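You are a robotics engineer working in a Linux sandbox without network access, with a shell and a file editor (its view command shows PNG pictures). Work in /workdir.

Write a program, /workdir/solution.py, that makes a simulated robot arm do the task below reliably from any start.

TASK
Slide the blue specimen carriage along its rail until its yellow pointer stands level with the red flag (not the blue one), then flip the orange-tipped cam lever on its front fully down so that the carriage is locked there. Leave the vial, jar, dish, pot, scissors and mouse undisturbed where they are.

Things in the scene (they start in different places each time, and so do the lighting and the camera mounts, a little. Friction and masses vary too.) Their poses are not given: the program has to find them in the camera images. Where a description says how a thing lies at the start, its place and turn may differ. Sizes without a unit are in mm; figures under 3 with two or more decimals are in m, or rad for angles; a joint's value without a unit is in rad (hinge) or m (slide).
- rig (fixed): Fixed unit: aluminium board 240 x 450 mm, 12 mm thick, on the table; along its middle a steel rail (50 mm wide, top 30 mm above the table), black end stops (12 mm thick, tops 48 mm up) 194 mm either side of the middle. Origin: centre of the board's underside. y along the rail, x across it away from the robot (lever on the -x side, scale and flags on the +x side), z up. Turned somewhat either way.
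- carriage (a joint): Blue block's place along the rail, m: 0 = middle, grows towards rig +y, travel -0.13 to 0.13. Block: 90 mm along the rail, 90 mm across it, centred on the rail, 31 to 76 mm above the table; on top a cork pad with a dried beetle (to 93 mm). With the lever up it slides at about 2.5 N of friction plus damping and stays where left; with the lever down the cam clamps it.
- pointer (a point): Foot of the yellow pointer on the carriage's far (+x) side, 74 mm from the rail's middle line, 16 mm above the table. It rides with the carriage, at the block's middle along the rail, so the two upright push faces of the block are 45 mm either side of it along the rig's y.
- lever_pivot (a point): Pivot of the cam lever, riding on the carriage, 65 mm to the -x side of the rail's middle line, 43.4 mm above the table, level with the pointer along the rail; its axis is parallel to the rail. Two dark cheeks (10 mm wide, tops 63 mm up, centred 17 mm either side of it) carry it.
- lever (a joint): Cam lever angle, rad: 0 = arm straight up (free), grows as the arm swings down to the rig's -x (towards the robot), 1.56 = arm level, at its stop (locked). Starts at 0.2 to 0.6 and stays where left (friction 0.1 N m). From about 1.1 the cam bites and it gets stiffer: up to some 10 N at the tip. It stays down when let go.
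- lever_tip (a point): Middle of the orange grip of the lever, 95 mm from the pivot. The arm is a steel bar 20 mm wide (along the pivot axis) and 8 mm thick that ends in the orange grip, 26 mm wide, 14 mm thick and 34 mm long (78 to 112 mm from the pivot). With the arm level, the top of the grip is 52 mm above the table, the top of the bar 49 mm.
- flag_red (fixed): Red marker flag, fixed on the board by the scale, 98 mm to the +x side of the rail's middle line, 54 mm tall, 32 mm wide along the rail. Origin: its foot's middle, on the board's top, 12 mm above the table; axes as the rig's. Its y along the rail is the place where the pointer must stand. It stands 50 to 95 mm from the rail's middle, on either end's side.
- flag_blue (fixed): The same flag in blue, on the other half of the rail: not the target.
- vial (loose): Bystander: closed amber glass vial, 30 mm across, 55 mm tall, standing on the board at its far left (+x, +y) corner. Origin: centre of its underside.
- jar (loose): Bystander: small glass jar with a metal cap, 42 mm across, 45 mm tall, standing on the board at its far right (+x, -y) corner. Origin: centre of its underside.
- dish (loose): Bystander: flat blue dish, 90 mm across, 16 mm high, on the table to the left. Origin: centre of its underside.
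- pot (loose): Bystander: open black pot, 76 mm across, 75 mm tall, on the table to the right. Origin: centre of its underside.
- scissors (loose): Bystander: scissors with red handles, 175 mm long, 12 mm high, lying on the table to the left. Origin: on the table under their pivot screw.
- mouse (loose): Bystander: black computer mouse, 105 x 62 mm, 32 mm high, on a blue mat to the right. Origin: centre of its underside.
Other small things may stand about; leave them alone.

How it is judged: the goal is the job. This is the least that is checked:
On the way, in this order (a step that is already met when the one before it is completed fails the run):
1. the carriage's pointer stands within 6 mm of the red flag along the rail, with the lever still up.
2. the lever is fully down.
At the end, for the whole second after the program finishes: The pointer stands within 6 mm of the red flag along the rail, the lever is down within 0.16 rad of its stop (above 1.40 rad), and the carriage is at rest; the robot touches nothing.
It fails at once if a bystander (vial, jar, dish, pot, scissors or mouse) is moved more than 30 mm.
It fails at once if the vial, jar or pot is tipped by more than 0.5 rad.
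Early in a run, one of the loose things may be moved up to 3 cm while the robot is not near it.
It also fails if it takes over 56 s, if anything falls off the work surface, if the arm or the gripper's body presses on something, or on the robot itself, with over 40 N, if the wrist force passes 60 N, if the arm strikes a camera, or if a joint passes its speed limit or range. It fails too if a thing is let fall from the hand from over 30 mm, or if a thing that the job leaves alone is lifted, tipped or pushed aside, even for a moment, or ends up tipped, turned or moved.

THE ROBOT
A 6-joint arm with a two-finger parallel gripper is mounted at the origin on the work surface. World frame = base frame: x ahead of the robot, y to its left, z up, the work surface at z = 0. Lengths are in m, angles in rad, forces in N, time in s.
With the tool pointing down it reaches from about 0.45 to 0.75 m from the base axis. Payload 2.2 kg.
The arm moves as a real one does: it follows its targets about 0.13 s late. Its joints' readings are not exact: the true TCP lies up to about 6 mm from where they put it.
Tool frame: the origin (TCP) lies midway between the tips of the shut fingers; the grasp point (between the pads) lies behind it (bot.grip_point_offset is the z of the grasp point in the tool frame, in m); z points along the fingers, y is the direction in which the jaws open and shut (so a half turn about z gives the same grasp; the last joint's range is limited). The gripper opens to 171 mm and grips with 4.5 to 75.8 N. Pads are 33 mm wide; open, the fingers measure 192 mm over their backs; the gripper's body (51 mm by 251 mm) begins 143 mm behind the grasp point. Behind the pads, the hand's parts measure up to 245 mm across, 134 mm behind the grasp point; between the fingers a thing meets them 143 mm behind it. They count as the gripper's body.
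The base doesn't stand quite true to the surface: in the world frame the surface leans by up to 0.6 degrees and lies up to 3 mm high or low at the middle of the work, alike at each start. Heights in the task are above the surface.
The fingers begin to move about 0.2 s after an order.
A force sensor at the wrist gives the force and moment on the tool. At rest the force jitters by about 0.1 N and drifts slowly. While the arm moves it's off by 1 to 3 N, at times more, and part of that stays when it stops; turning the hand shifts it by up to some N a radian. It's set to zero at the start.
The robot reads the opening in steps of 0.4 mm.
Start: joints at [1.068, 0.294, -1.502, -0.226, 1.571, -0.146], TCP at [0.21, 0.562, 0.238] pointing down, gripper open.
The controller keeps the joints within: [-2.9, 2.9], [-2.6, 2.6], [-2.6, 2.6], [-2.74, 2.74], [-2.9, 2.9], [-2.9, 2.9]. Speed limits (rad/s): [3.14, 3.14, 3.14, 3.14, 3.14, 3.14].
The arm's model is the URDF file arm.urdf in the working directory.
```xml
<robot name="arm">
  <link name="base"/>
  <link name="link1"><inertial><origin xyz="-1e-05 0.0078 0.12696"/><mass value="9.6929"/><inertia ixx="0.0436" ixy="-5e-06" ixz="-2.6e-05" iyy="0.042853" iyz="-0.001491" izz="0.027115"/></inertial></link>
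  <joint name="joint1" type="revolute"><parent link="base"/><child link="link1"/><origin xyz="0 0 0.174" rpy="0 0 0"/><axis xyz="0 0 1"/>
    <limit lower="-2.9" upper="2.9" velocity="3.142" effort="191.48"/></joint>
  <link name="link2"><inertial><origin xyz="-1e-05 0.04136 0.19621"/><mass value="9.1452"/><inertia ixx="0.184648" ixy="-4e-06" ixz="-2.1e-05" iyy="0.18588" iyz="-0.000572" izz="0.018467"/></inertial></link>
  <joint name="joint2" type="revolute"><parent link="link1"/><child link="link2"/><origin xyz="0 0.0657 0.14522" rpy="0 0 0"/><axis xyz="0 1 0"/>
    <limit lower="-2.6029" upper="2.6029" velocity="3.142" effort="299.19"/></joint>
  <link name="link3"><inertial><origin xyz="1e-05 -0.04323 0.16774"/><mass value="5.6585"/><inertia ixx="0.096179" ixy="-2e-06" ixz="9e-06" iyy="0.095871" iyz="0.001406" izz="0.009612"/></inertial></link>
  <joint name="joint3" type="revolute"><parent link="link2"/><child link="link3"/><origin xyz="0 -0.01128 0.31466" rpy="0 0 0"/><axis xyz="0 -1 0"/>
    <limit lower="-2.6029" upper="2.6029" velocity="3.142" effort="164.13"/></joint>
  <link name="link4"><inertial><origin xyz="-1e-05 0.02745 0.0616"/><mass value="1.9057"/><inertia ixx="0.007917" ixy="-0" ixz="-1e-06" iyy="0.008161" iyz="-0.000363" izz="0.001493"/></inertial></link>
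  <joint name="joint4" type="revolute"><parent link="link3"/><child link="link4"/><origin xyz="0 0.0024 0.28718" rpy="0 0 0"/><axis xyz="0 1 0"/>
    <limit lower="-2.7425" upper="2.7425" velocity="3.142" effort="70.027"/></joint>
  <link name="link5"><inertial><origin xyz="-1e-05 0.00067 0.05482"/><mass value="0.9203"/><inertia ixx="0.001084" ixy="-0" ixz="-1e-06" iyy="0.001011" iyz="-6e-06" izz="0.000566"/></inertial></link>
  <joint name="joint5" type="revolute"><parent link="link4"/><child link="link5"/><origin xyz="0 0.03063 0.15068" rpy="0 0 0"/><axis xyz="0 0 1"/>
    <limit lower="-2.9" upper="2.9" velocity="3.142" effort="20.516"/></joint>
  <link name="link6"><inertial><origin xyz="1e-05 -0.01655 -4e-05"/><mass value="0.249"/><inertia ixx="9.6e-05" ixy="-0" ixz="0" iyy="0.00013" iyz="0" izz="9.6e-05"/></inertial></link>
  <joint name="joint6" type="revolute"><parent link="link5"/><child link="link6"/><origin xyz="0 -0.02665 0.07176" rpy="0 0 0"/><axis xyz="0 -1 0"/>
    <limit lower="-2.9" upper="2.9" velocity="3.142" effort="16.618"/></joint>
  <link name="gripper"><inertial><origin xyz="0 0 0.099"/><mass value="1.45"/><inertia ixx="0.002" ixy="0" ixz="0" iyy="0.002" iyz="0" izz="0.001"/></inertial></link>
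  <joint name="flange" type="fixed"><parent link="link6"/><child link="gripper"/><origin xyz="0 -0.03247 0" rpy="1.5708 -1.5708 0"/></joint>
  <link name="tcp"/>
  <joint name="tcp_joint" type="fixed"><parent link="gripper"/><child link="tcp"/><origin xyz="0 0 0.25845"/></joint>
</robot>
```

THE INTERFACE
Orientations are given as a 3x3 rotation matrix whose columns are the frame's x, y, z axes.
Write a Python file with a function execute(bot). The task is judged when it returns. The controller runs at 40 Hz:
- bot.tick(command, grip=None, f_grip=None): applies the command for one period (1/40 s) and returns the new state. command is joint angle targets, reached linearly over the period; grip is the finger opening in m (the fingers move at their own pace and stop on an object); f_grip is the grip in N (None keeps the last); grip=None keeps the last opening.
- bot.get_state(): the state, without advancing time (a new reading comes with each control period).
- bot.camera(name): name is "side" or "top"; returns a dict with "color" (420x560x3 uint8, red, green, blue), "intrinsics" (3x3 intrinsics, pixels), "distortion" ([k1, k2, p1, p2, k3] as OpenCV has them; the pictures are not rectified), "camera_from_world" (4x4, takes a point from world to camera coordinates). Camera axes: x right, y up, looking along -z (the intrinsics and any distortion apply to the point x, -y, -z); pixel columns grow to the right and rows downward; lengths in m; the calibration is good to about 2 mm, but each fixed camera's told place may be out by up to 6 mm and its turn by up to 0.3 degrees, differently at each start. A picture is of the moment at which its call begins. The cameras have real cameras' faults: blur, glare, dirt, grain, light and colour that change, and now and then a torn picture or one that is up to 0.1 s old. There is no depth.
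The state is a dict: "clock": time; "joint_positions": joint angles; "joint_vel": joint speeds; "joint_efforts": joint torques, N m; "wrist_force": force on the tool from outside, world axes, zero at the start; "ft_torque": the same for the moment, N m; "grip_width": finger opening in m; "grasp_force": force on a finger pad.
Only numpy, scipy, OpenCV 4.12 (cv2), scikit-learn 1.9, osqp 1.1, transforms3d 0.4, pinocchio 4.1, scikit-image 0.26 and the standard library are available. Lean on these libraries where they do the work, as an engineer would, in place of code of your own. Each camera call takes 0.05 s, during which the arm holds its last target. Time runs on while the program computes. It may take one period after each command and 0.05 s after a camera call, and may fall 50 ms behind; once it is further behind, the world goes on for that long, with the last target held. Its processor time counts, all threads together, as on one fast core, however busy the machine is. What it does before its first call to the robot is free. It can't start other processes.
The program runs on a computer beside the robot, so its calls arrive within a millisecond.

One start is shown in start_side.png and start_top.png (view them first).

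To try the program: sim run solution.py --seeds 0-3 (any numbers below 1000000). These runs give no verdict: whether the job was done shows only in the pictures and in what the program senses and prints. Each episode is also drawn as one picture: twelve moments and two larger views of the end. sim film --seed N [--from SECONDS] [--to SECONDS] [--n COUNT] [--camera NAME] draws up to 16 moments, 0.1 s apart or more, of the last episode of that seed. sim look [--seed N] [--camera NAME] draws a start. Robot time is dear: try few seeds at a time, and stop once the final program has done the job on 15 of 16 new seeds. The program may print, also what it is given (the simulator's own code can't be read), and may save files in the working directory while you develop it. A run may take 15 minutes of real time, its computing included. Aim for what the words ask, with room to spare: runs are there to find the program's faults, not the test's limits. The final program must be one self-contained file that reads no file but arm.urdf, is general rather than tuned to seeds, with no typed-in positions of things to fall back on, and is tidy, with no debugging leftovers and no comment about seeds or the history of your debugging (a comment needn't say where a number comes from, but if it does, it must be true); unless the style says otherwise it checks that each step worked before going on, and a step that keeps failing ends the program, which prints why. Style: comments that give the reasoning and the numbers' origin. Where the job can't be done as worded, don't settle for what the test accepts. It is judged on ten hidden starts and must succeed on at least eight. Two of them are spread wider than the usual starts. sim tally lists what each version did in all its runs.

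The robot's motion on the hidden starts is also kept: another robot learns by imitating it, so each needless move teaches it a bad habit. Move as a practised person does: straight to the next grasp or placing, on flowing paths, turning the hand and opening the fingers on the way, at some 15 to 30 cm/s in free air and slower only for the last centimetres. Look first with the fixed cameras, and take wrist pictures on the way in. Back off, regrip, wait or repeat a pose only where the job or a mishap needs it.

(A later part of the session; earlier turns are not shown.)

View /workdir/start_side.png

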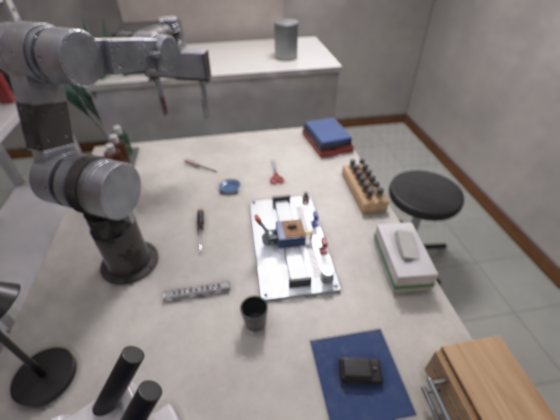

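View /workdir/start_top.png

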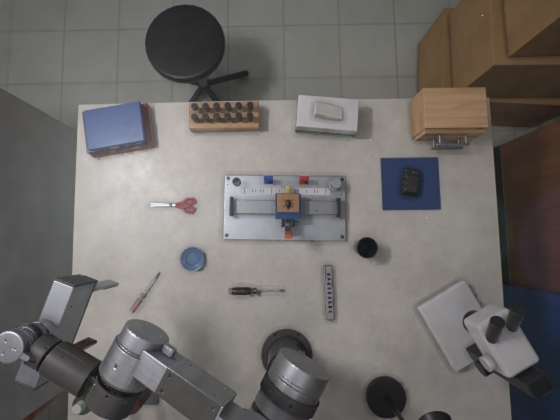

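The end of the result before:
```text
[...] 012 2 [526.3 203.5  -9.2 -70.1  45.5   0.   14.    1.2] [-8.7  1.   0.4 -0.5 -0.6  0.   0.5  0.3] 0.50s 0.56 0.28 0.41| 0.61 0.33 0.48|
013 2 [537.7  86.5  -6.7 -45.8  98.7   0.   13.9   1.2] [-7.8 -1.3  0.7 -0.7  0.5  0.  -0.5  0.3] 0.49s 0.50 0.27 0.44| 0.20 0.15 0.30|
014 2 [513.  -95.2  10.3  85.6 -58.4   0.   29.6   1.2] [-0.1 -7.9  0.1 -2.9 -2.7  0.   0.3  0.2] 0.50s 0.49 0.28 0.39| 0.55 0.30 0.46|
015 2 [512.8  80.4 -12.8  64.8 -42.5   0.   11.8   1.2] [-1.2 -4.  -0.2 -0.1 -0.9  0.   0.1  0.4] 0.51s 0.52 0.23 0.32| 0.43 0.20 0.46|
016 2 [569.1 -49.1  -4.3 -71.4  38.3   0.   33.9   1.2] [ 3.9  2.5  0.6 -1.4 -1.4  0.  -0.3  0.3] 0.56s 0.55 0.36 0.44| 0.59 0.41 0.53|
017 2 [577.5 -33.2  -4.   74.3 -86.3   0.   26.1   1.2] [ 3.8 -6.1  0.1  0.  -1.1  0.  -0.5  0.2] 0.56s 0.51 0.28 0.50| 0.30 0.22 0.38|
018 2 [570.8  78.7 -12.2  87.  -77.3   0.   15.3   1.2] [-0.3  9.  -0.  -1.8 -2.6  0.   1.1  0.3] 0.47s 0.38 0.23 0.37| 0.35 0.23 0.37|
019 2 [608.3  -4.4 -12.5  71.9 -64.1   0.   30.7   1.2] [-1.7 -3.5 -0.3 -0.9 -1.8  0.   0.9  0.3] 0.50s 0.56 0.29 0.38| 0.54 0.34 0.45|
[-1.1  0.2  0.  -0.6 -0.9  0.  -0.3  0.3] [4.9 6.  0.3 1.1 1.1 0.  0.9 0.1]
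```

```bash
cd /workdir; cat > dev.py <<'E'
import sys,pickle; sys.path.insert(0,'/workdir')
import numpy as np, solution as S
def execute(bot):
    L=[];C=[];G={};E=[]
    class B:
        def tick(s,q,g=None,f=None): r=bot.tick(q,g,f); L.append((G['arm'].pose.copy(),r)); return r
        def get_state(s): return bot.get_state()
        def camera(s,n): c=bot.camera(n); C.append((n,len(L),c)); return c
    oa,of,ol=S.Arm,S.find_rig,S.look_at_carriage
    def A(*a): G['arm']=oa(*a); return G['arm']
    def F(b): G['sc']=of(b); return G['sc']
    def Lk(b,arm,*a):
        r=ol(b,arm,*a); E.append((len(L),r,arm.position)); return r
    S.Arm,S.find_rig,S.look_at_carriage=A,F,Lk
    S.execute(B()); T=bot.get_state()['clock']
    S.Arm,S.find_rig,S.look_at_carriage=oa,of,ol
    arm=G['arm']; sc,side=G['sc']; n=len(L); arm.bot=bot
    for p in arm.plan([(arm.pose+[0,0,.1,0,0],.3),(np.r_[(np.array([.35,.42,.25])-arm.origin)@arm.axes,.5,.3],.45)]): arm.step(p)
    g=sc.copy(); g[S.SLIDE]=sc[S.RED]; g[S.LEVER]=1.56; g[:2]=(sc[:2]-.4*side[:2])/.6; g[S.BLUR]=1.2
    for i in range(8): arm.step(arm.pose)
    pic=S.Picture(bot,'top',3); r,_=S.fit_scene(pic,g,[S.X,S.Y,S.YAW,S.RED,S.BLUE,S.LEVER])
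    print('T %.1f flag %.1f lever0 %.2f yaw %.2f'%(T,sc[S.RED]*1e3,sc[S.LEVER],sc[S.YAW]),'looks',[('%.1f'%(e[1][0]*1e3),'%.2f'%e[1][1],'y %.1f'%(e[2][1]*1e3)) for e in E],'TOP err %.1f lever %.2f'%((r[S.SLIDE]-r[S.RED])*1e3,r[S.LEVER]))
    P=np.array([(arm.forward(s['joint_positions'])[0]-arm.origin)@arm.axes for _,s in L]); Fz=np.array([s['wrist_force']@arm.axes for _,s in L]); k=Fz[:,2].argmax()
    print('stop at',np.round(P[k]*1e3,1),'F',np.round(Fz[k],1))
    pickle.dump(dict(L=L,C=C,E=E,sc=sc,side=side,P=P,F=Fz,end=bot.camera('top')),open('logs/d_%d_%d.pkl'%(sc[0]*1e3,sc[1]*1e3),'wb'))
E
sim run dev.py --seeds 2; sim run dev.py --seeds 14;  ls logs
```

```text
seed 2: ran (14.08 s, 0.61 s of it while the program computed)
  peaks (forces smoothed over 0.04 s; joint_speed as a share of its limit): {'wrist_N': 31.4, 'joint_speed': 0.39}
  printed:
    Stopped: the side camera has lost sight of the carriage.
    T 10.5 flag -68.3 lever0 0.56 yaw -0.21 looks [('7.8', '0.59', 'y -1.9'), ('-69.1', '0.58', 'y -79.8')] TOP err -2.7 lever 1.63
    stop at [-167.4  -77.7   55.6] F [-14.   1.  32.]
seed 2 drawn, picture: /workdir/pics/film_22_2.png
1 run
seed 14: ran (13.55 s, 0.2 s of it while the program computed)
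  peaks (forces smoothed over 0.04 s; joint_speed as a share of its limit): {'wrist_N': 31.07, 'joint_speed': 0.39}
  printed:
    Locked: pointer +1.3 mm from the red flag, lever at 1.55 rad.
    T 10.0 flag 85.0 lever0 0.52 yaw 0.18 looks [('1.1', '0.53', 'y -1.5'), ('86.2', '0.53', 'y 85.8'), ('86.3', '1.55', 'y 82.0')] TOP err 1.7 lever 1.53
    stop at [-166.5   82.4   55.1] F [-9.6  7.9 32.5]
seed 14 drawn, picture: /workdir/pics/film_23_14.png
1 run
d_512_-98.pkl
d_594_-2.pkl
e1_596.pkl
```

```bash
cd /workdir; cat > an3.py <<'E'
import pickle,sys,cv2,numpy as np
np.set_printoptions(precision=1,suppress=True,linewidth=200)
d=pickle.load(open(sys.argv[1],'rb')); t0=float(sys.argv[2]); k=d['F'][:,2].argmax()
for i,(w,s) in enumerate(d['L']):
    if s['clock']>t0 and (i%3==0 or abs(i-k)<7): print('%.2f'%s['clock'],w[:3]*1e3,d['P'][i]*1e3,d['F'][i],'%.1f %.1f j5 %.2f'%(s['grip_width']*1e3,s['grasp_force'],s['joint_efforts'][4]))
ims=[cv2.resize(c['color'][160:320,215:375,::-1],None,fx=3,fy=3,interpolation=2) for n,i,c in d['C'] if n=='side'][1:5]
cv2.imwrite(sys.argv[3],np.hstack(ims))
E
python3 an3.py logs/d_594_-2.pkl 4 z1.png; python3 an3.py logs/d_512_-98.pkl 4 z2.png; python3 -c "
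import cv2,numpy as np;cv2.imwrite('z.png',np.vstack([cv2.imread('z1.png'),cv2.imread('z2.png')]))"
```

View /workdir/z.png

```text
4.06 [ 0.   0.  52.3] [-0.1 -0.5 55.8] [ 0.3 -0.6 -1.1] 135.0 0.0 j5 -0.09
4.13 [ 0.  0. 52.] [-0.2 -0.5 53.3] [-0.5 -0.7 -0.3] 135.0 0.0 j5 -0.16
4.21 [ 0.  0. 52.] [ 0.3 -0.5 52.7] [-0.6 -0.5  0.2] 135.0 0.0 j5 -0.13
4.28 [ 0.  0. 52.] [ 0.7 -0.4 52.9] [-0.2 -0.5  0.5] 135.0 0.0 j5 -0.12
4.36 [ 0.  0. 52.] [ 0.8 -0.3 53. ] [-0.3 -0.6  0.4] 135.0 0.0 j5 -0.17
4.43 [ 0.  0. 52.] [ 0.5 -0.2 52.8] [-0.1 -0.5  0.4] 132.1 0.0 j5 -0.07
4.51 [ 0.  0. 52.] [ 0.4 -0.1 52.6] [-0.4 -0.2  0.4] 124.2 0.0 j5 -0.01
4.58 [ 0.  0. 52.] [ 0.2 -0.1 52.3] [-0.3 -0.2  0.7] 115.2 0.0 j5 -0.13
4.66 [ 0.  0. 52.] [ 0.1 -0.1 52.2] [-0.1 -0.3  0.6] 105.5 0.0 j5 -0.09
4.73 [ 0.  0. 52.] [ 0.2 -2.2 52.1] [-0.1 -6.2  0.7] 96.1 0.7 j5 1.03
4.86 [ 0. -0. 52.] [ 0.2 -0.7 52.2] [ 0.3 -1.2 -0. ] 90.0 5.0 j5 0.85
4.93 [ 0.  -0.7 52. ] [ 0.2 -0.7 52.2] [-0.  -2.5  0.5] 90.0 5.0 j5 0.91
5.01 [ 0.  -3.8 52. ] [ 0.2 -0.7 52.2] [-0.3 -1.7  1. ] 90.0 5.0 j5 0.92
5.08 [  0.  -10.7  52. ] [ 0.2 -0.7 52. ] [ 1.9  1.9 -0.3] 90.0 5.0 j5 0.02
5.16 [  0.  -20.7  52. ] [ 0.3 -3.5 51.9] [ 3.9  5.1 -1.8] 90.0 5.0 j5 -0.93
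5.23 [  0.  -31.9  52. ] [  0.3 -11.8  51.9] [ 2.   4.3 -0.4] 90.0 5.0 j5 -0.97
5.31 [  0.  -43.1  52. ] [  0.2 -21.9  51.9] [ 1.3  4.7 -0.8] 90.0 5.0 j5 -0.96
5.38 [  0.  -54.3  52. ] [  0.2 -33.   51.8] [0.2 4.3 0.3] 90.0 5.0 j5 -1.27
5.46 [  0.  -64.8  52. ] [  0.2 -44.5  51.9] [0.7 3.6 0.5] 90.0 5.0 j5 -1.53
5.53 [  0.  -72.7  52. ] [  0.1 -56.1  51.8] [-0.4  3.4  1.6] 90.0 5.0 j5 -1.90
5.61 [  0.  -76.7  52. ] [  0.1 -66.4  51.9] [-1.1  2.5  2.9] 90.0 5.0 j5 -1.56
5.68 [  0.  -77.9  52. ] [  0.  -73.6  51.9] [-0.5  1.   2.6] 90.0 5.0 j5 -1.43
5.76 [  0. -78.  52.] [  0.  -76.8  52. ] [-0.5  1.   2.8] 90.0 5.0 j5 -1.34
5.83 [  0. -78.  52.] [  0.  -77.4  52. ] [-0.4  1.7  2.6] 90.0 5.0 j5 -1.37
5.91 [  0. -78.  52.] [  0.  -77.4  52. ] [-0.3  2.   2.4] 90.0 5.0 j5 -1.42
5.98 [  0. -78.  52.] [ -0.  -78.8  52. ] [0.1 0.3 0.9] 92.9 0.0 j5 -0.41
6.06 [  0. -78.  52.] [ -0.7 -79.8  51.4] [-0.5 -1.  -0.2] 100.8 0.0 j5 0.27
6.18 [  0.  -78.   52.6] [ -0.5 -79.   51.6] [-0.4 -0.4  0.1] 107.6 0.0 j5 0.22
6.26 [  0.  -78.   56.9] [ -0.7 -78.7  51.6] [ 0.1 -0.7 -0.3] 108.0 0.0 j5 0.16
6.33 [ -0.  -78.   66.2] [ -1.9 -78.5  53. ] [-0.1 -0.6 -1.5] 108.0 0.0 j5 0.21
6.41 [ -0.1 -78.   77.6] [ -3.  -78.2  58.4] [-1.2 -0.6 -2.4] 108.0 0.0 j5 0.14
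6.48 [ -0.4 -78.   87.8] [ -1.8 -78.3  69.5] [-0.6 -0.   0.1] 108.0 0.0 j5 0.02
6.56 [ -1.2 -78.   96.6] [ -1.1 -78.3  81.1] [-0.2 -0.6  0.1] 108.0 0.0 j5 -0.31
6.63 [ -3.  -78.  104.6] [ -1.4 -78.4  91.1] [-1.3 -1.2  0.3] 103.0 0.0 j5 -0.23
6.71 [ -5.9 -78.  112.2] [ -2.4 -78.5  99.7] [ 0.5 -0.2 -0.6] 94.3 0.0 j5 -0.16
6.78 [-10.  -78.  119.2] [ -4.4 -78.6 107.7] [ 0.4 -0.5 -0.2] 85.0 0.0 j5 -0.17
6.86 [-15.4 -78.  125.3] [ -7.8 -78.6 115.1] [ 0.1 -0.3  0.2] 75.2 0.0 j5 -0.25
6.93 [-21.8 -78.  130.3] [-11.8 -78.6 122.5] [ 0.2 -0.4  1.3] 65.9 0.0 j5 -0.22
7.01 [-29.  -78.  134.2] [-17.3 -78.6 128.4] [ 0.5 -0.6  0.7] 56.5 0.0 j5 -0.22
7.08 [-36.7 -78.  137. ] [-24.1 -78.6 132.7] [-0.3 -0.5  0.5] 46.8 0.0 j5 -0.33
7.16 [-44.7 -78.  138.9] [-31.6 -78.6 135.9] [ 0.3 -0.5  0.8] 37.4 0.0 j5 -0.27
7.23 [-52.8 -78.  140. ] [-39.4 -78.6 138.2] [-0.3 -0.8  0.5] 27.7 0.0 j5 -0.25
7.31 [-61.1 -78.  140.5] [-47.6 -78.6 139.7] [-0.1 -0.7  0.5] 18.4 0.0 j5 -0.29
7.38 [-69.3 -78.  140.5] [-55.8 -78.5 140.6] [-0.4 -0.4  0. ] 8.6 0.0 j5 -0.27
7.46 [-77.6 -78.  139.9] [-64.1 -78.5 140.8] [-0.1 -0.7  0. ] 1.8 0.0 j5 -0.30
7.53 [-86.  -78.  137.8] [-72.2 -78.4 140.6] [ 0.2 -0.9  0.4] 0.4 0.0 j5 -0.24
7.61 [-94.7 -78.  133.8] [-79.8 -78.3 139.2] [ 1.  -0.6  1.3] 0.4 0.0 j5 -0.21
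7.68 [-103.9  -78.   129.1] [-88.4 -78.2 135.9] [ 0.7 -1.3  0.7] 0.4 0.0 j5 -0.21
7.76 [-113.5  -78.   124.9] [-98.4 -77.9 131.3] [-1.  -0.5 -0.7] 0.4 0.0 j5 -0.34
7.83 [-122.9  -78.   120.3] [-108.   -77.8  127.1] [ 0.9 -1.6 -0.7] 0.4 0.5 j5 -0.30
7.91 [-131.8  -78.   114.9] [-116.7  -77.8  123.5] [ 0.6 -1.2  0.2] 0.4 0.5 j5 -0.33
7.98 [-140.1  -78.   108.5] [-125.4  -77.8  119. ] [ 0.8 -0.4  0.8] 0.4 0.5 j5 -0.33
8.06 [-147.5  -78.   101.3] [-133.9  -77.8  113.4] [ 0.7 -0.1  1.2] 0.4 0.5 j5 -0.32
8.13 [-153.5  -78.    93.6] [-141.8  -77.8  106.8] [ 0.6 -0.4  0.8] 0.4 0.5 j5 -0.30
8.21 [-157.6  -78.    86.6] [-148.7  -77.8   99.5] [ 0.2 -0.5  0.1] 0.4 0.5 j5 -0.37
8.28 [-160.2  -78.    80.8] [-154.1  -77.7   92.2] [ 0.1 -0.6  0.3] 0.4 0.5 j5 -0.26
8.36 [-162.   -78.    76.3] [-158.   -77.7   85.8] [-1.2 -0.4  3.1] 0.4 1.9 j5 -0.34
8.43 [-163.1  -78.    72.9] [-160.3  -77.7   81.2] [-3.8 -0.3  8.3] 0.4 3.2 j5 -0.27
8.51 [-163.9  -78.    70.2] [-162.2  -77.7   76.9] [-4.5 -0.3  8.5] 0.4 3.9 j5 -0.38
8.58 [-164.5  -78.    68.1] [-163.4  -77.7   73.6] [-5.4 -0.2  9. ] 0.4 4.2 j5 -0.31
8.66 [-165.   -78.    66.2] [-164.3  -77.7   71.1] [-5.7  0.1  9.9] 0.4 4.4 j5 -0.31
8.73 [-165.4  -78.    64.4] [-164.9  -77.7   69. ] [-5.9  0.   9.5] 0.4 4.6 j5 -0.23
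8.81 [-165.8  -78.    62.5] [-165.5  -77.7   67. ] [-6.1 -0.4 10.3] 0.4 4.6 j5 -0.22
8.88 [-166.2  -78.    60.7] [-165.9  -77.7   65.2] [-6.5  0.1 10.1] 0.4 4.7 j5 -0.25
8.96 [-166.5  -78.    58.9] [-166.3  -77.7   63.3] [-6.8  0.2  9.7] 0.4 4.7 j5 -0.21
9.03 [-166.8  -78.    57. ] [-166.7  -77.7   61.4] [-6.9  0.1  9.5] 0.4 4.6 j5 -0.34
9.11 [-167.   -78.    55.2] [-167.   -77.7   59.5] [-6.8  0.2  9.5] 0.4 4.6 j5 -0.33
9.16 [-167.2  -78.    53.9] [-167.2  -77.6   58.3] [-6.3 -0.3  8.9] 0.4 4.5 j5 -0.25
9.18 [-167.3  -78.    53.3] [-167.3  -77.7   57.7] [-6.3 -0.   8.9] 0.4 4.5 j5 -0.26
9.21 [-167.3  -78.    52.7] [-167.4  -77.7   57.1] [-6.3 -0.1  8.6] 0.4 4.5 j5 -0.34
9.23 [-167.4  -78.    52. ] [-167.5  -77.7   56.5] [-7.7  0.3 15.1] 0.4 8.2 j5 -0.25
9.26 [-167.5  -78.    51.4] [-167.4  -77.7   56.2] [-10.9   0.7  21.9] 0.4 11.2 j5 -0.25
9.28 [-167.4  -77.7   56.2] [-167.4  -77.7   55.9] [-13.5   0.5  27.2] 0.4 13.5 j5 -0.22
9.31 [-167.4  -77.7   56.2] [-167.4  -77.7   55.6] [-14.   1.  32.] 0.4 16.3 j5 -0.14
9.33 [-167.4  -77.7   56.3] [-167.5  -77.7   55.6] [-13.3   0.9  30.6] 0.4 15.8 j5 -0.12
9.36 [-167.4  -77.7   56.5] [-167.4  -77.7   55.8] [-10.8   0.8  24.7] 0.4 12.4 j5 -0.15
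9.38 [-167.4  -77.7   57.1] [-167.4  -77.7   56.1] [-8.3  0.4 17.6] 0.4 8.6 j5 -0.13
9.41 [-167.4  -77.7   58. ] [-167.4  -77.7   56.3] [-5.5  0.4 11.4] 0.4 5.7 j5 -0.19
9.43 [-167.4  -77.7   59.3] [-167.4  -77.7   56.6] [-2.9  0.5  6.2] 0.4 3.0 j5 -0.14
9.46 [-167.4  -77.7   61.3] [-167.4  -77.7   56.8] [-0.8  0.   1.5] 0.4 0.6 j5 -0.13
9.48 [-167.4  -77.7   63.8] [-167.6  -77.9   57.2] [-0.1 -0.8 -0.5] 0.4 0.0 j5 -0.09
9.56 [-167.4  -77.7   74.6] [-169.   -77.7   60.1] [-0.2 -0.8 -1.4] 0.4 0.0 j5 -0.06
9.63 [-167.4  -77.7   88.6] [-169.7  -77.7   67.7] [-0.4 -1.1 -1.8] 0.4 0.0 j5 -0.01
9.71 [-167.4  -77.7  101.9] [-168.8  -77.7   79.9] [ 0.6 -1.1 -0.7] 0.4 0.0 j5 -0.05
9.78 [-167.4  -77.7  111.1] [-167.3  -77.8   94. ] [-0.8 -1.2  0.3] 0.4 0.0 j5 -0.03
9.86 [-167.4  -77.7  115.3] [-165.8  -77.9  106.1] [ 0.1 -0.4  1. ] 0.4 0.0 j5 -0.06
9.93 [-167.4  -77.7  116.1] [-165.2  -78.   113.7] [-0.2 -1.2  1.3] 0.4 0.0 j5 -0.02
4.04 [ 0.   0.  52.3] [ 0.4 -0.5 56.6] [ 0.5  0.  -0.5] 135.0 0.0 j5 -0.14
4.12 [ 0.  0. 52.] [ 0.1 -0.3 53.8] [-0.3  0.4 -0.7] 135.0 0.0 j5 -0.18
4.19 [ 0.  0. 52.] [ 0.3 -0.4 53. ] [-0.   0.3 -0.4] 135.0 0.0 j5 -0.17
4.27 [ 0.  0. 52.] [ 0.6 -0.6 53.1] [-0.1  0.5  0.1] 135.0 0.0 j5 -0.12
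4.34 [ 0.  0. 52.] [ 0.7 -0.6 53.1] [0.2 0.4 0.1] 135.0 0.0 j5 -0.13
4.42 [ 0.  0. 52.] [ 0.5 -0.5 52.9] [0.2 0.5 0. ] 132.1 0.0 j5 -0.13
4.49 [ 0.  0. 52.] [ 0.3 -0.4 52.6] [-0.   0.5  0.3] 124.2 0.0 j5 -0.16
4.57 [ 0.  0. 52.] [ 0.2 -0.3 52.4] [0.2 0.4 0.2] 115.2 0.0 j5 -0.19
4.64 [ 0.  0. 52.] [ 0.1 -0.2 52.2] [0.1 0.5 0.1] 105.5 0.0 j5 -0.12
4.72 [ 0.  0. 52.] [-0.  -0.4 52.2] [ 5.7  0.3 -4.4] 96.1 4.1 j5 -0.19
4.84 [ 0.  0. 52.] [-0.2 -1.1 52.4] [-0.3 -1.2  0.5] 90.0 5.0 j5 0.39
4.92 [ 0.   0.7 52. ] [-0.2 -1.1 52.4] [-1. -1.  2.] 90.0 5.0 j5 0.38
4.99 [ 0.   3.8 52. ] [-0.2 -1.  52.3] [-0.4 -2.9  1.3] 90.0 5.0 j5 0.62
5.07 [ 0.  10.7 52. ] [-0.1  0.3 52.3] [-0.6 -4.2  3.3] 90.0 5.0 j5 0.97
5.14 [ 0.  20.7 52. ] [-0.1  5.  52.3] [ 0.1 -5.2  3.1] 90.0 5.0 j5 1.41
5.22 [ 0.  31.9 52. ] [-0.1 13.4 52.3] [-0.4 -4.9  3.2] 90.0 5.0 j5 1.50
5.29 [ 0.  43.1 52. ] [-0.1 23.8 52.3] [-0.3 -4.7  2.1] 90.0 5.0 j5 1.60
5.37 [ 0.  54.4 52. ] [-0.  35.3 52.3] [-0.3 -4.8  2.9] 90.0 5.0 j5 1.74
5.44 [ 0.  65.3 52. ] [ 0.  46.9 52.4] [-2.4 -5.   3.6] 90.0 5.0 j5 1.77
5.52 [ 0.  74.5 52. ] [ 0.1 58.4 52.3] [-1.8 -3.6  4.4] 90.0 5.0 j5 1.73
5.59 [ 0.  80.1 52. ] [ 0.2 69.  52.3] [-1.6 -2.9  4.7] 90.0 5.0 j5 1.60
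5.67 [ 0.  82.2 52. ] [ 0.2 77.  52.2] [-2.4 -2.   5.3] 90.0 5.0 j5 1.32
5.74 [ 0.  82.5 52. ] [ 0.3 81.5 52.2] [-2.1 -1.4  5.7] 90.4 5.0 j5 1.18
5.82 [ 0.  82.5 52. ] [ 0.3 83.1 52.2] [-2.3 -2.2  5.8] 90.0 5.0 j5 1.18
5.89 [ 0.  82.5 52. ] [ 0.3 83.5 52.2] [-2.6 -2.3  6.4] 90.0 5.0 j5 1.08
5.97 [ 0.  82.5 52. ] [ 0.3 83.5 52.2] [-2.7 -2.4  6.6] 90.0 5.0 j5 1.20
6.04 [ 0.  82.5 52. ] [-0.1 85.7 51.2] [-0.   0.8 -0.6] 95.4 0.0 j5 -0.07
6.17 [ 0.  82.5 52. ] [-0.2 85.  51.4] [0.4 0.1 0.1] 106.6 0.0 j5 -0.11
6.24 [ 0.  82.5 53.5] [-0.7 84.8 51.1] [ 0.   0.6 -0.5] 107.6 0.0 j5 -0.19
6.32 [ 0.  82.5 59.5] [-0.9 84.3 51.6] [ 0.   0.5 -0.4] 108.0 0.0 j5 -0.21
6.39 [-0.  82.5 70. ] [-2.2 84.3 54.1] [-0.4  0.1 -2.3] 108.0 0.0 j5 -0.16
6.47 [-0.1 82.5 81.2] [-2.2 84.2 61.9] [-0.3  0.8 -1.1] 108.0 0.0 j5 -0.23
6.54 [-0.5 82.5 90.9] [-1.5 83.6 73.1] [-0.1  0.5 -0.1] 108.0 0.0 j5 -0.27
6.62 [-1.6 82.5 99.3] [-1.3 83.1 84.1] [-0.3  0.3  0.7] 106.9 0.0 j5 -0.35
6.69 [ -3.6  82.5 107.2] [-1.8 83.  93.5] [-0.   0.8  0.5] 100.1 0.0 j5 -0.32
6.77 [ -6.7  82.5 114.8] [ -3.   82.9 102. ] [-0.1  1.1  0.1] 91.1 0.0 j5 -0.35
6.84 [-11.1  82.5 121.6] [ -5.3  82.9 109.7] [-0.   0.6 -1. ] 81.7 0.0 j5 -0.35
6.92 [-16.7  82.5 127.5] [ -8.9  82.9 116.9] [ 0.5  0.1 -0.1] 72.4 0.0 j5 -0.34
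6.99 [-23.3  82.5 132.3] [-13.6  83.  123.3] [-0.5  0.7  0.2] 62.6 0.0 j5 -0.34
7.07 [-30.7  82.5 135.8] [-19.4  82.9 129.2] [ 0.   0.2 -0.2] 53.3 0.0 j5 -0.33
7.14 [-38.5  82.5 138.3] [-25.9  82.8 133.9] [1.  0.3 0.7] 43.6 0.0 j5 -0.38
7.22 [-46.5  82.5 139.9] [-33.6  82.9 136.8] [0.3 0.2 0.6] 34.2 0.0 j5 -0.45
7.29 [-54.7  82.5 140.7] [-41.6  83.  138.8] [0.4 0.1 0.4] 24.5 0.0 j5 -0.44
7.37 [-62.9  82.5 140.8] [-49.8  83.  140. ] [0.1 0.3 0.1] 15.1 0.0 j5 -0.39
7.44 [-71.2  82.5 140.5] [-58.1  83.1 140.5] [-0.2  0.1 -0.1] 5.4 0.0 j5 -0.48
7.52 [-79.6  82.5 138.9] [-66.2  83.2 140.4] [-0.3  0.2 -0.2] 1.1 0.0 j5 -0.46
7.59 [-88.4  82.5 135.4] [-74.   83.4 139.5] [-0.2  0.9 -0.1] 0.4 0.0 j5 -0.59
7.67 [-97.7  82.5 131.1] [-82.   82.8 137. ] [0.9 0.2 0.6] 0.4 0.0 j5 -0.39
7.74 [-107.4   82.5  127.2] [-92.1  83.2 132.9] [ 0.4  0.6 -0.5] 0.4 0.0 j5 -0.53
7.82 [-117.1   82.5  123.2] [-102.    83.4  128.8] [ 1.2  0.9 -0.9] 0.4 0.5 j5 -0.69
7.89 [-126.3   82.5  118.4] [-111.    83.4  125.6] [1.2 0.6 0.7] 0.4 0.5 j5 -0.70
7.97 [-135.    82.5  112.5] [-120.1   83.2  121.6] [1.9 0.6 0.1] 0.4 0.5 j5 -0.71
8.04 [-143.    82.5  105.8] [-129.    83.1  116.5] [1.4 0.7 0.7] 0.4 0.4 j5 -0.63
8.12 [-150.    82.5   98.4] [-137.3   83.   110.5] [1.1 0.4 0.6] 0.4 0.4 j5 -0.54
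8.19 [-155.2   82.5   90.9] [-144.7   83.   103.6] [1.6 0.8 0.4] 0.4 0.4 j5 -0.62
8.27 [-158.7   82.5   84.2] [-151.1   83.1   96.2] [0.2 0.6 0.8] 0.4 0.4 j5 -0.67
8.34 [-160.9   82.5   79. ] [-155.7   83.1   89.2] [0.8 0.9 1.5] 0.4 1.2 j5 -0.65
8.42 [-162.4   82.5   74.9] [-158.6   83.1   83.7] [-1.4  1.1  4.9] 0.4 2.3 j5 -0.66
8.49 [-163.5   82.5   71.8] [-160.7   83.    78.9] [-1.7  2.3  6.7] 0.4 2.8 j5 -0.65
8.57 [-164.2   82.5   69.4] [-162.2   83.1   75. ] [-1.5  2.1  5.8] 0.4 3.1 j5 -0.64
8.64 [-164.7   82.5   67.5] [-163.2   83.    72. ] [-2.4  2.3  6.6] 0.4 3.2 j5 -0.56
8.72 [-165.1   82.5   65.6] [-163.9   83.    69.8] [-2.4  2.3  7.1] 0.4 3.3 j5 -0.64
8.79 [-165.6   82.5   63.8] [-164.4   83.    67.8] [-2.8  2.5  7.2] 0.4 3.4 j5 -0.62
8.87 [-165.9   82.5   62. ] [-164.8   83.1   65.9] [-3.1  2.6  7. ] 0.4 3.4 j5 -0.62
8.94 [-166.3   82.5   60.1] [-165.2   83.    64.1] [-3.2  2.8  6.7] 0.4 3.4 j5 -0.59
9.02 [-166.6   82.5   58.3] [-165.6   83.    62.2] [-2.7  3.1  6.9] 0.4 3.4 j5 -0.61
9.09 [-166.9   82.5   56.4] [-165.9   83.1   60.4] [-2.8  2.7  6.7] 0.4 3.3 j5 -0.63
9.17 [-167.1   82.5   54.6] [-166.2   83.1   58.5] [-2.3  2.6  6.7] 0.4 3.3 j5 -0.67
9.19 [-167.2   82.5   53.9] [-166.3   83.1   57.9] [-2.6  2.6  6.5] 0.4 3.2 j5 -0.68
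9.22 [-167.3   82.5   53.3] [-166.4   83.1   57.3] [-2.6  2.5  6.5] 0.4 3.2 j5 -0.67
9.24 [-167.3   82.5   52.7] [-166.5   83.1   56.7] [-2.7  2.6  7.2] 0.4 3.7 j5 -0.63
9.27 [-167.4   82.5   52.1] [-166.5   83.    56.2] [-4.7  4.4 14.9] 0.4 7.7 j5 -0.61
9.29 [-167.5   82.5   51.4] [-166.4   82.8   55.8] [-7.5  5.8 21.4] 0.4 10.4 j5 -0.44
9.32 [-166.4   82.8   55.8] [-166.4   82.6   55.5] [-9.4  6.9 27.2] 0.4 13.6 j5 -0.38
9.34 [-166.4   82.8   55.8] [-166.5   82.4   55.1] [-9.6  7.9 32.5] 0.4 16.6 j5 -0.14
9.37 [-166.4   82.8   55.9] [-166.5   82.4   55.1] [-9.5  7.6 31.5] 0.4 16.2 j5 -0.20
9.39 [-166.4   82.8   56.2] [-166.4   82.5   55.3] [-8.4  6.5 26.2] 0.4 13.3 j5 -0.21
9.42 [-166.4   82.8   56.7] [-166.4   82.5   55.6] [-6.3  5.2 20. ] 0.4 10.0 j5 -0.15
9.44 [-166.4   82.8   57.6] [-166.4   82.6   55.8] [-3.9  3.7 14.2] 0.4 7.1 j5 -0.12
9.47 [-166.4   82.8   59. ] [-166.4   82.7   56.1] [-2.3  2.5  9.3] 0.4 4.6 j5 -0.18
9.49 [-166.4   82.8   60.9] [-166.4   82.7   56.4] [-1.1  1.8  5. ] 0.4 2.5 j5 -0.26
9.54 [-166.4   82.8   66.5] [-167.    82.9   57.4] [-0.1  0.2 -0.7] 0.4 0.0 j5 -0.26
9.62 [-166.4   82.8   78.7] [-168.7   83.8   61.5] [-1.   1.  -2.1] 0.4 0.0 j5 -0.36
9.69 [-166.4   82.8   93. ] [-168.9   83.7   70.7] [-0.3  0.3 -1.4] 0.4 0.0 j5 -0.20
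9.77 [-166.4   82.8  105.2] [-167.8   83.3   83.8] [-0.9  0.5 -0.8] 0.4 0.0 j5 -0.28
9.84 [-166.4   82.8  112.7] [-166.2   82.6   97.6] [0.3 0.1 0.5] 0.4 0.0 j5 -0.21
9.92 [-166.4   82.8  115.5] [-165.    82.1  108.3] [-0.6  1.   1.1] 0.4 0.0 j5 -0.33
9.99 [-166.4   82.8  115.8] [-164.9   82.   114.1] [-0.1  0.4  1. ] 0.4 0.0 j5 -0.34
```

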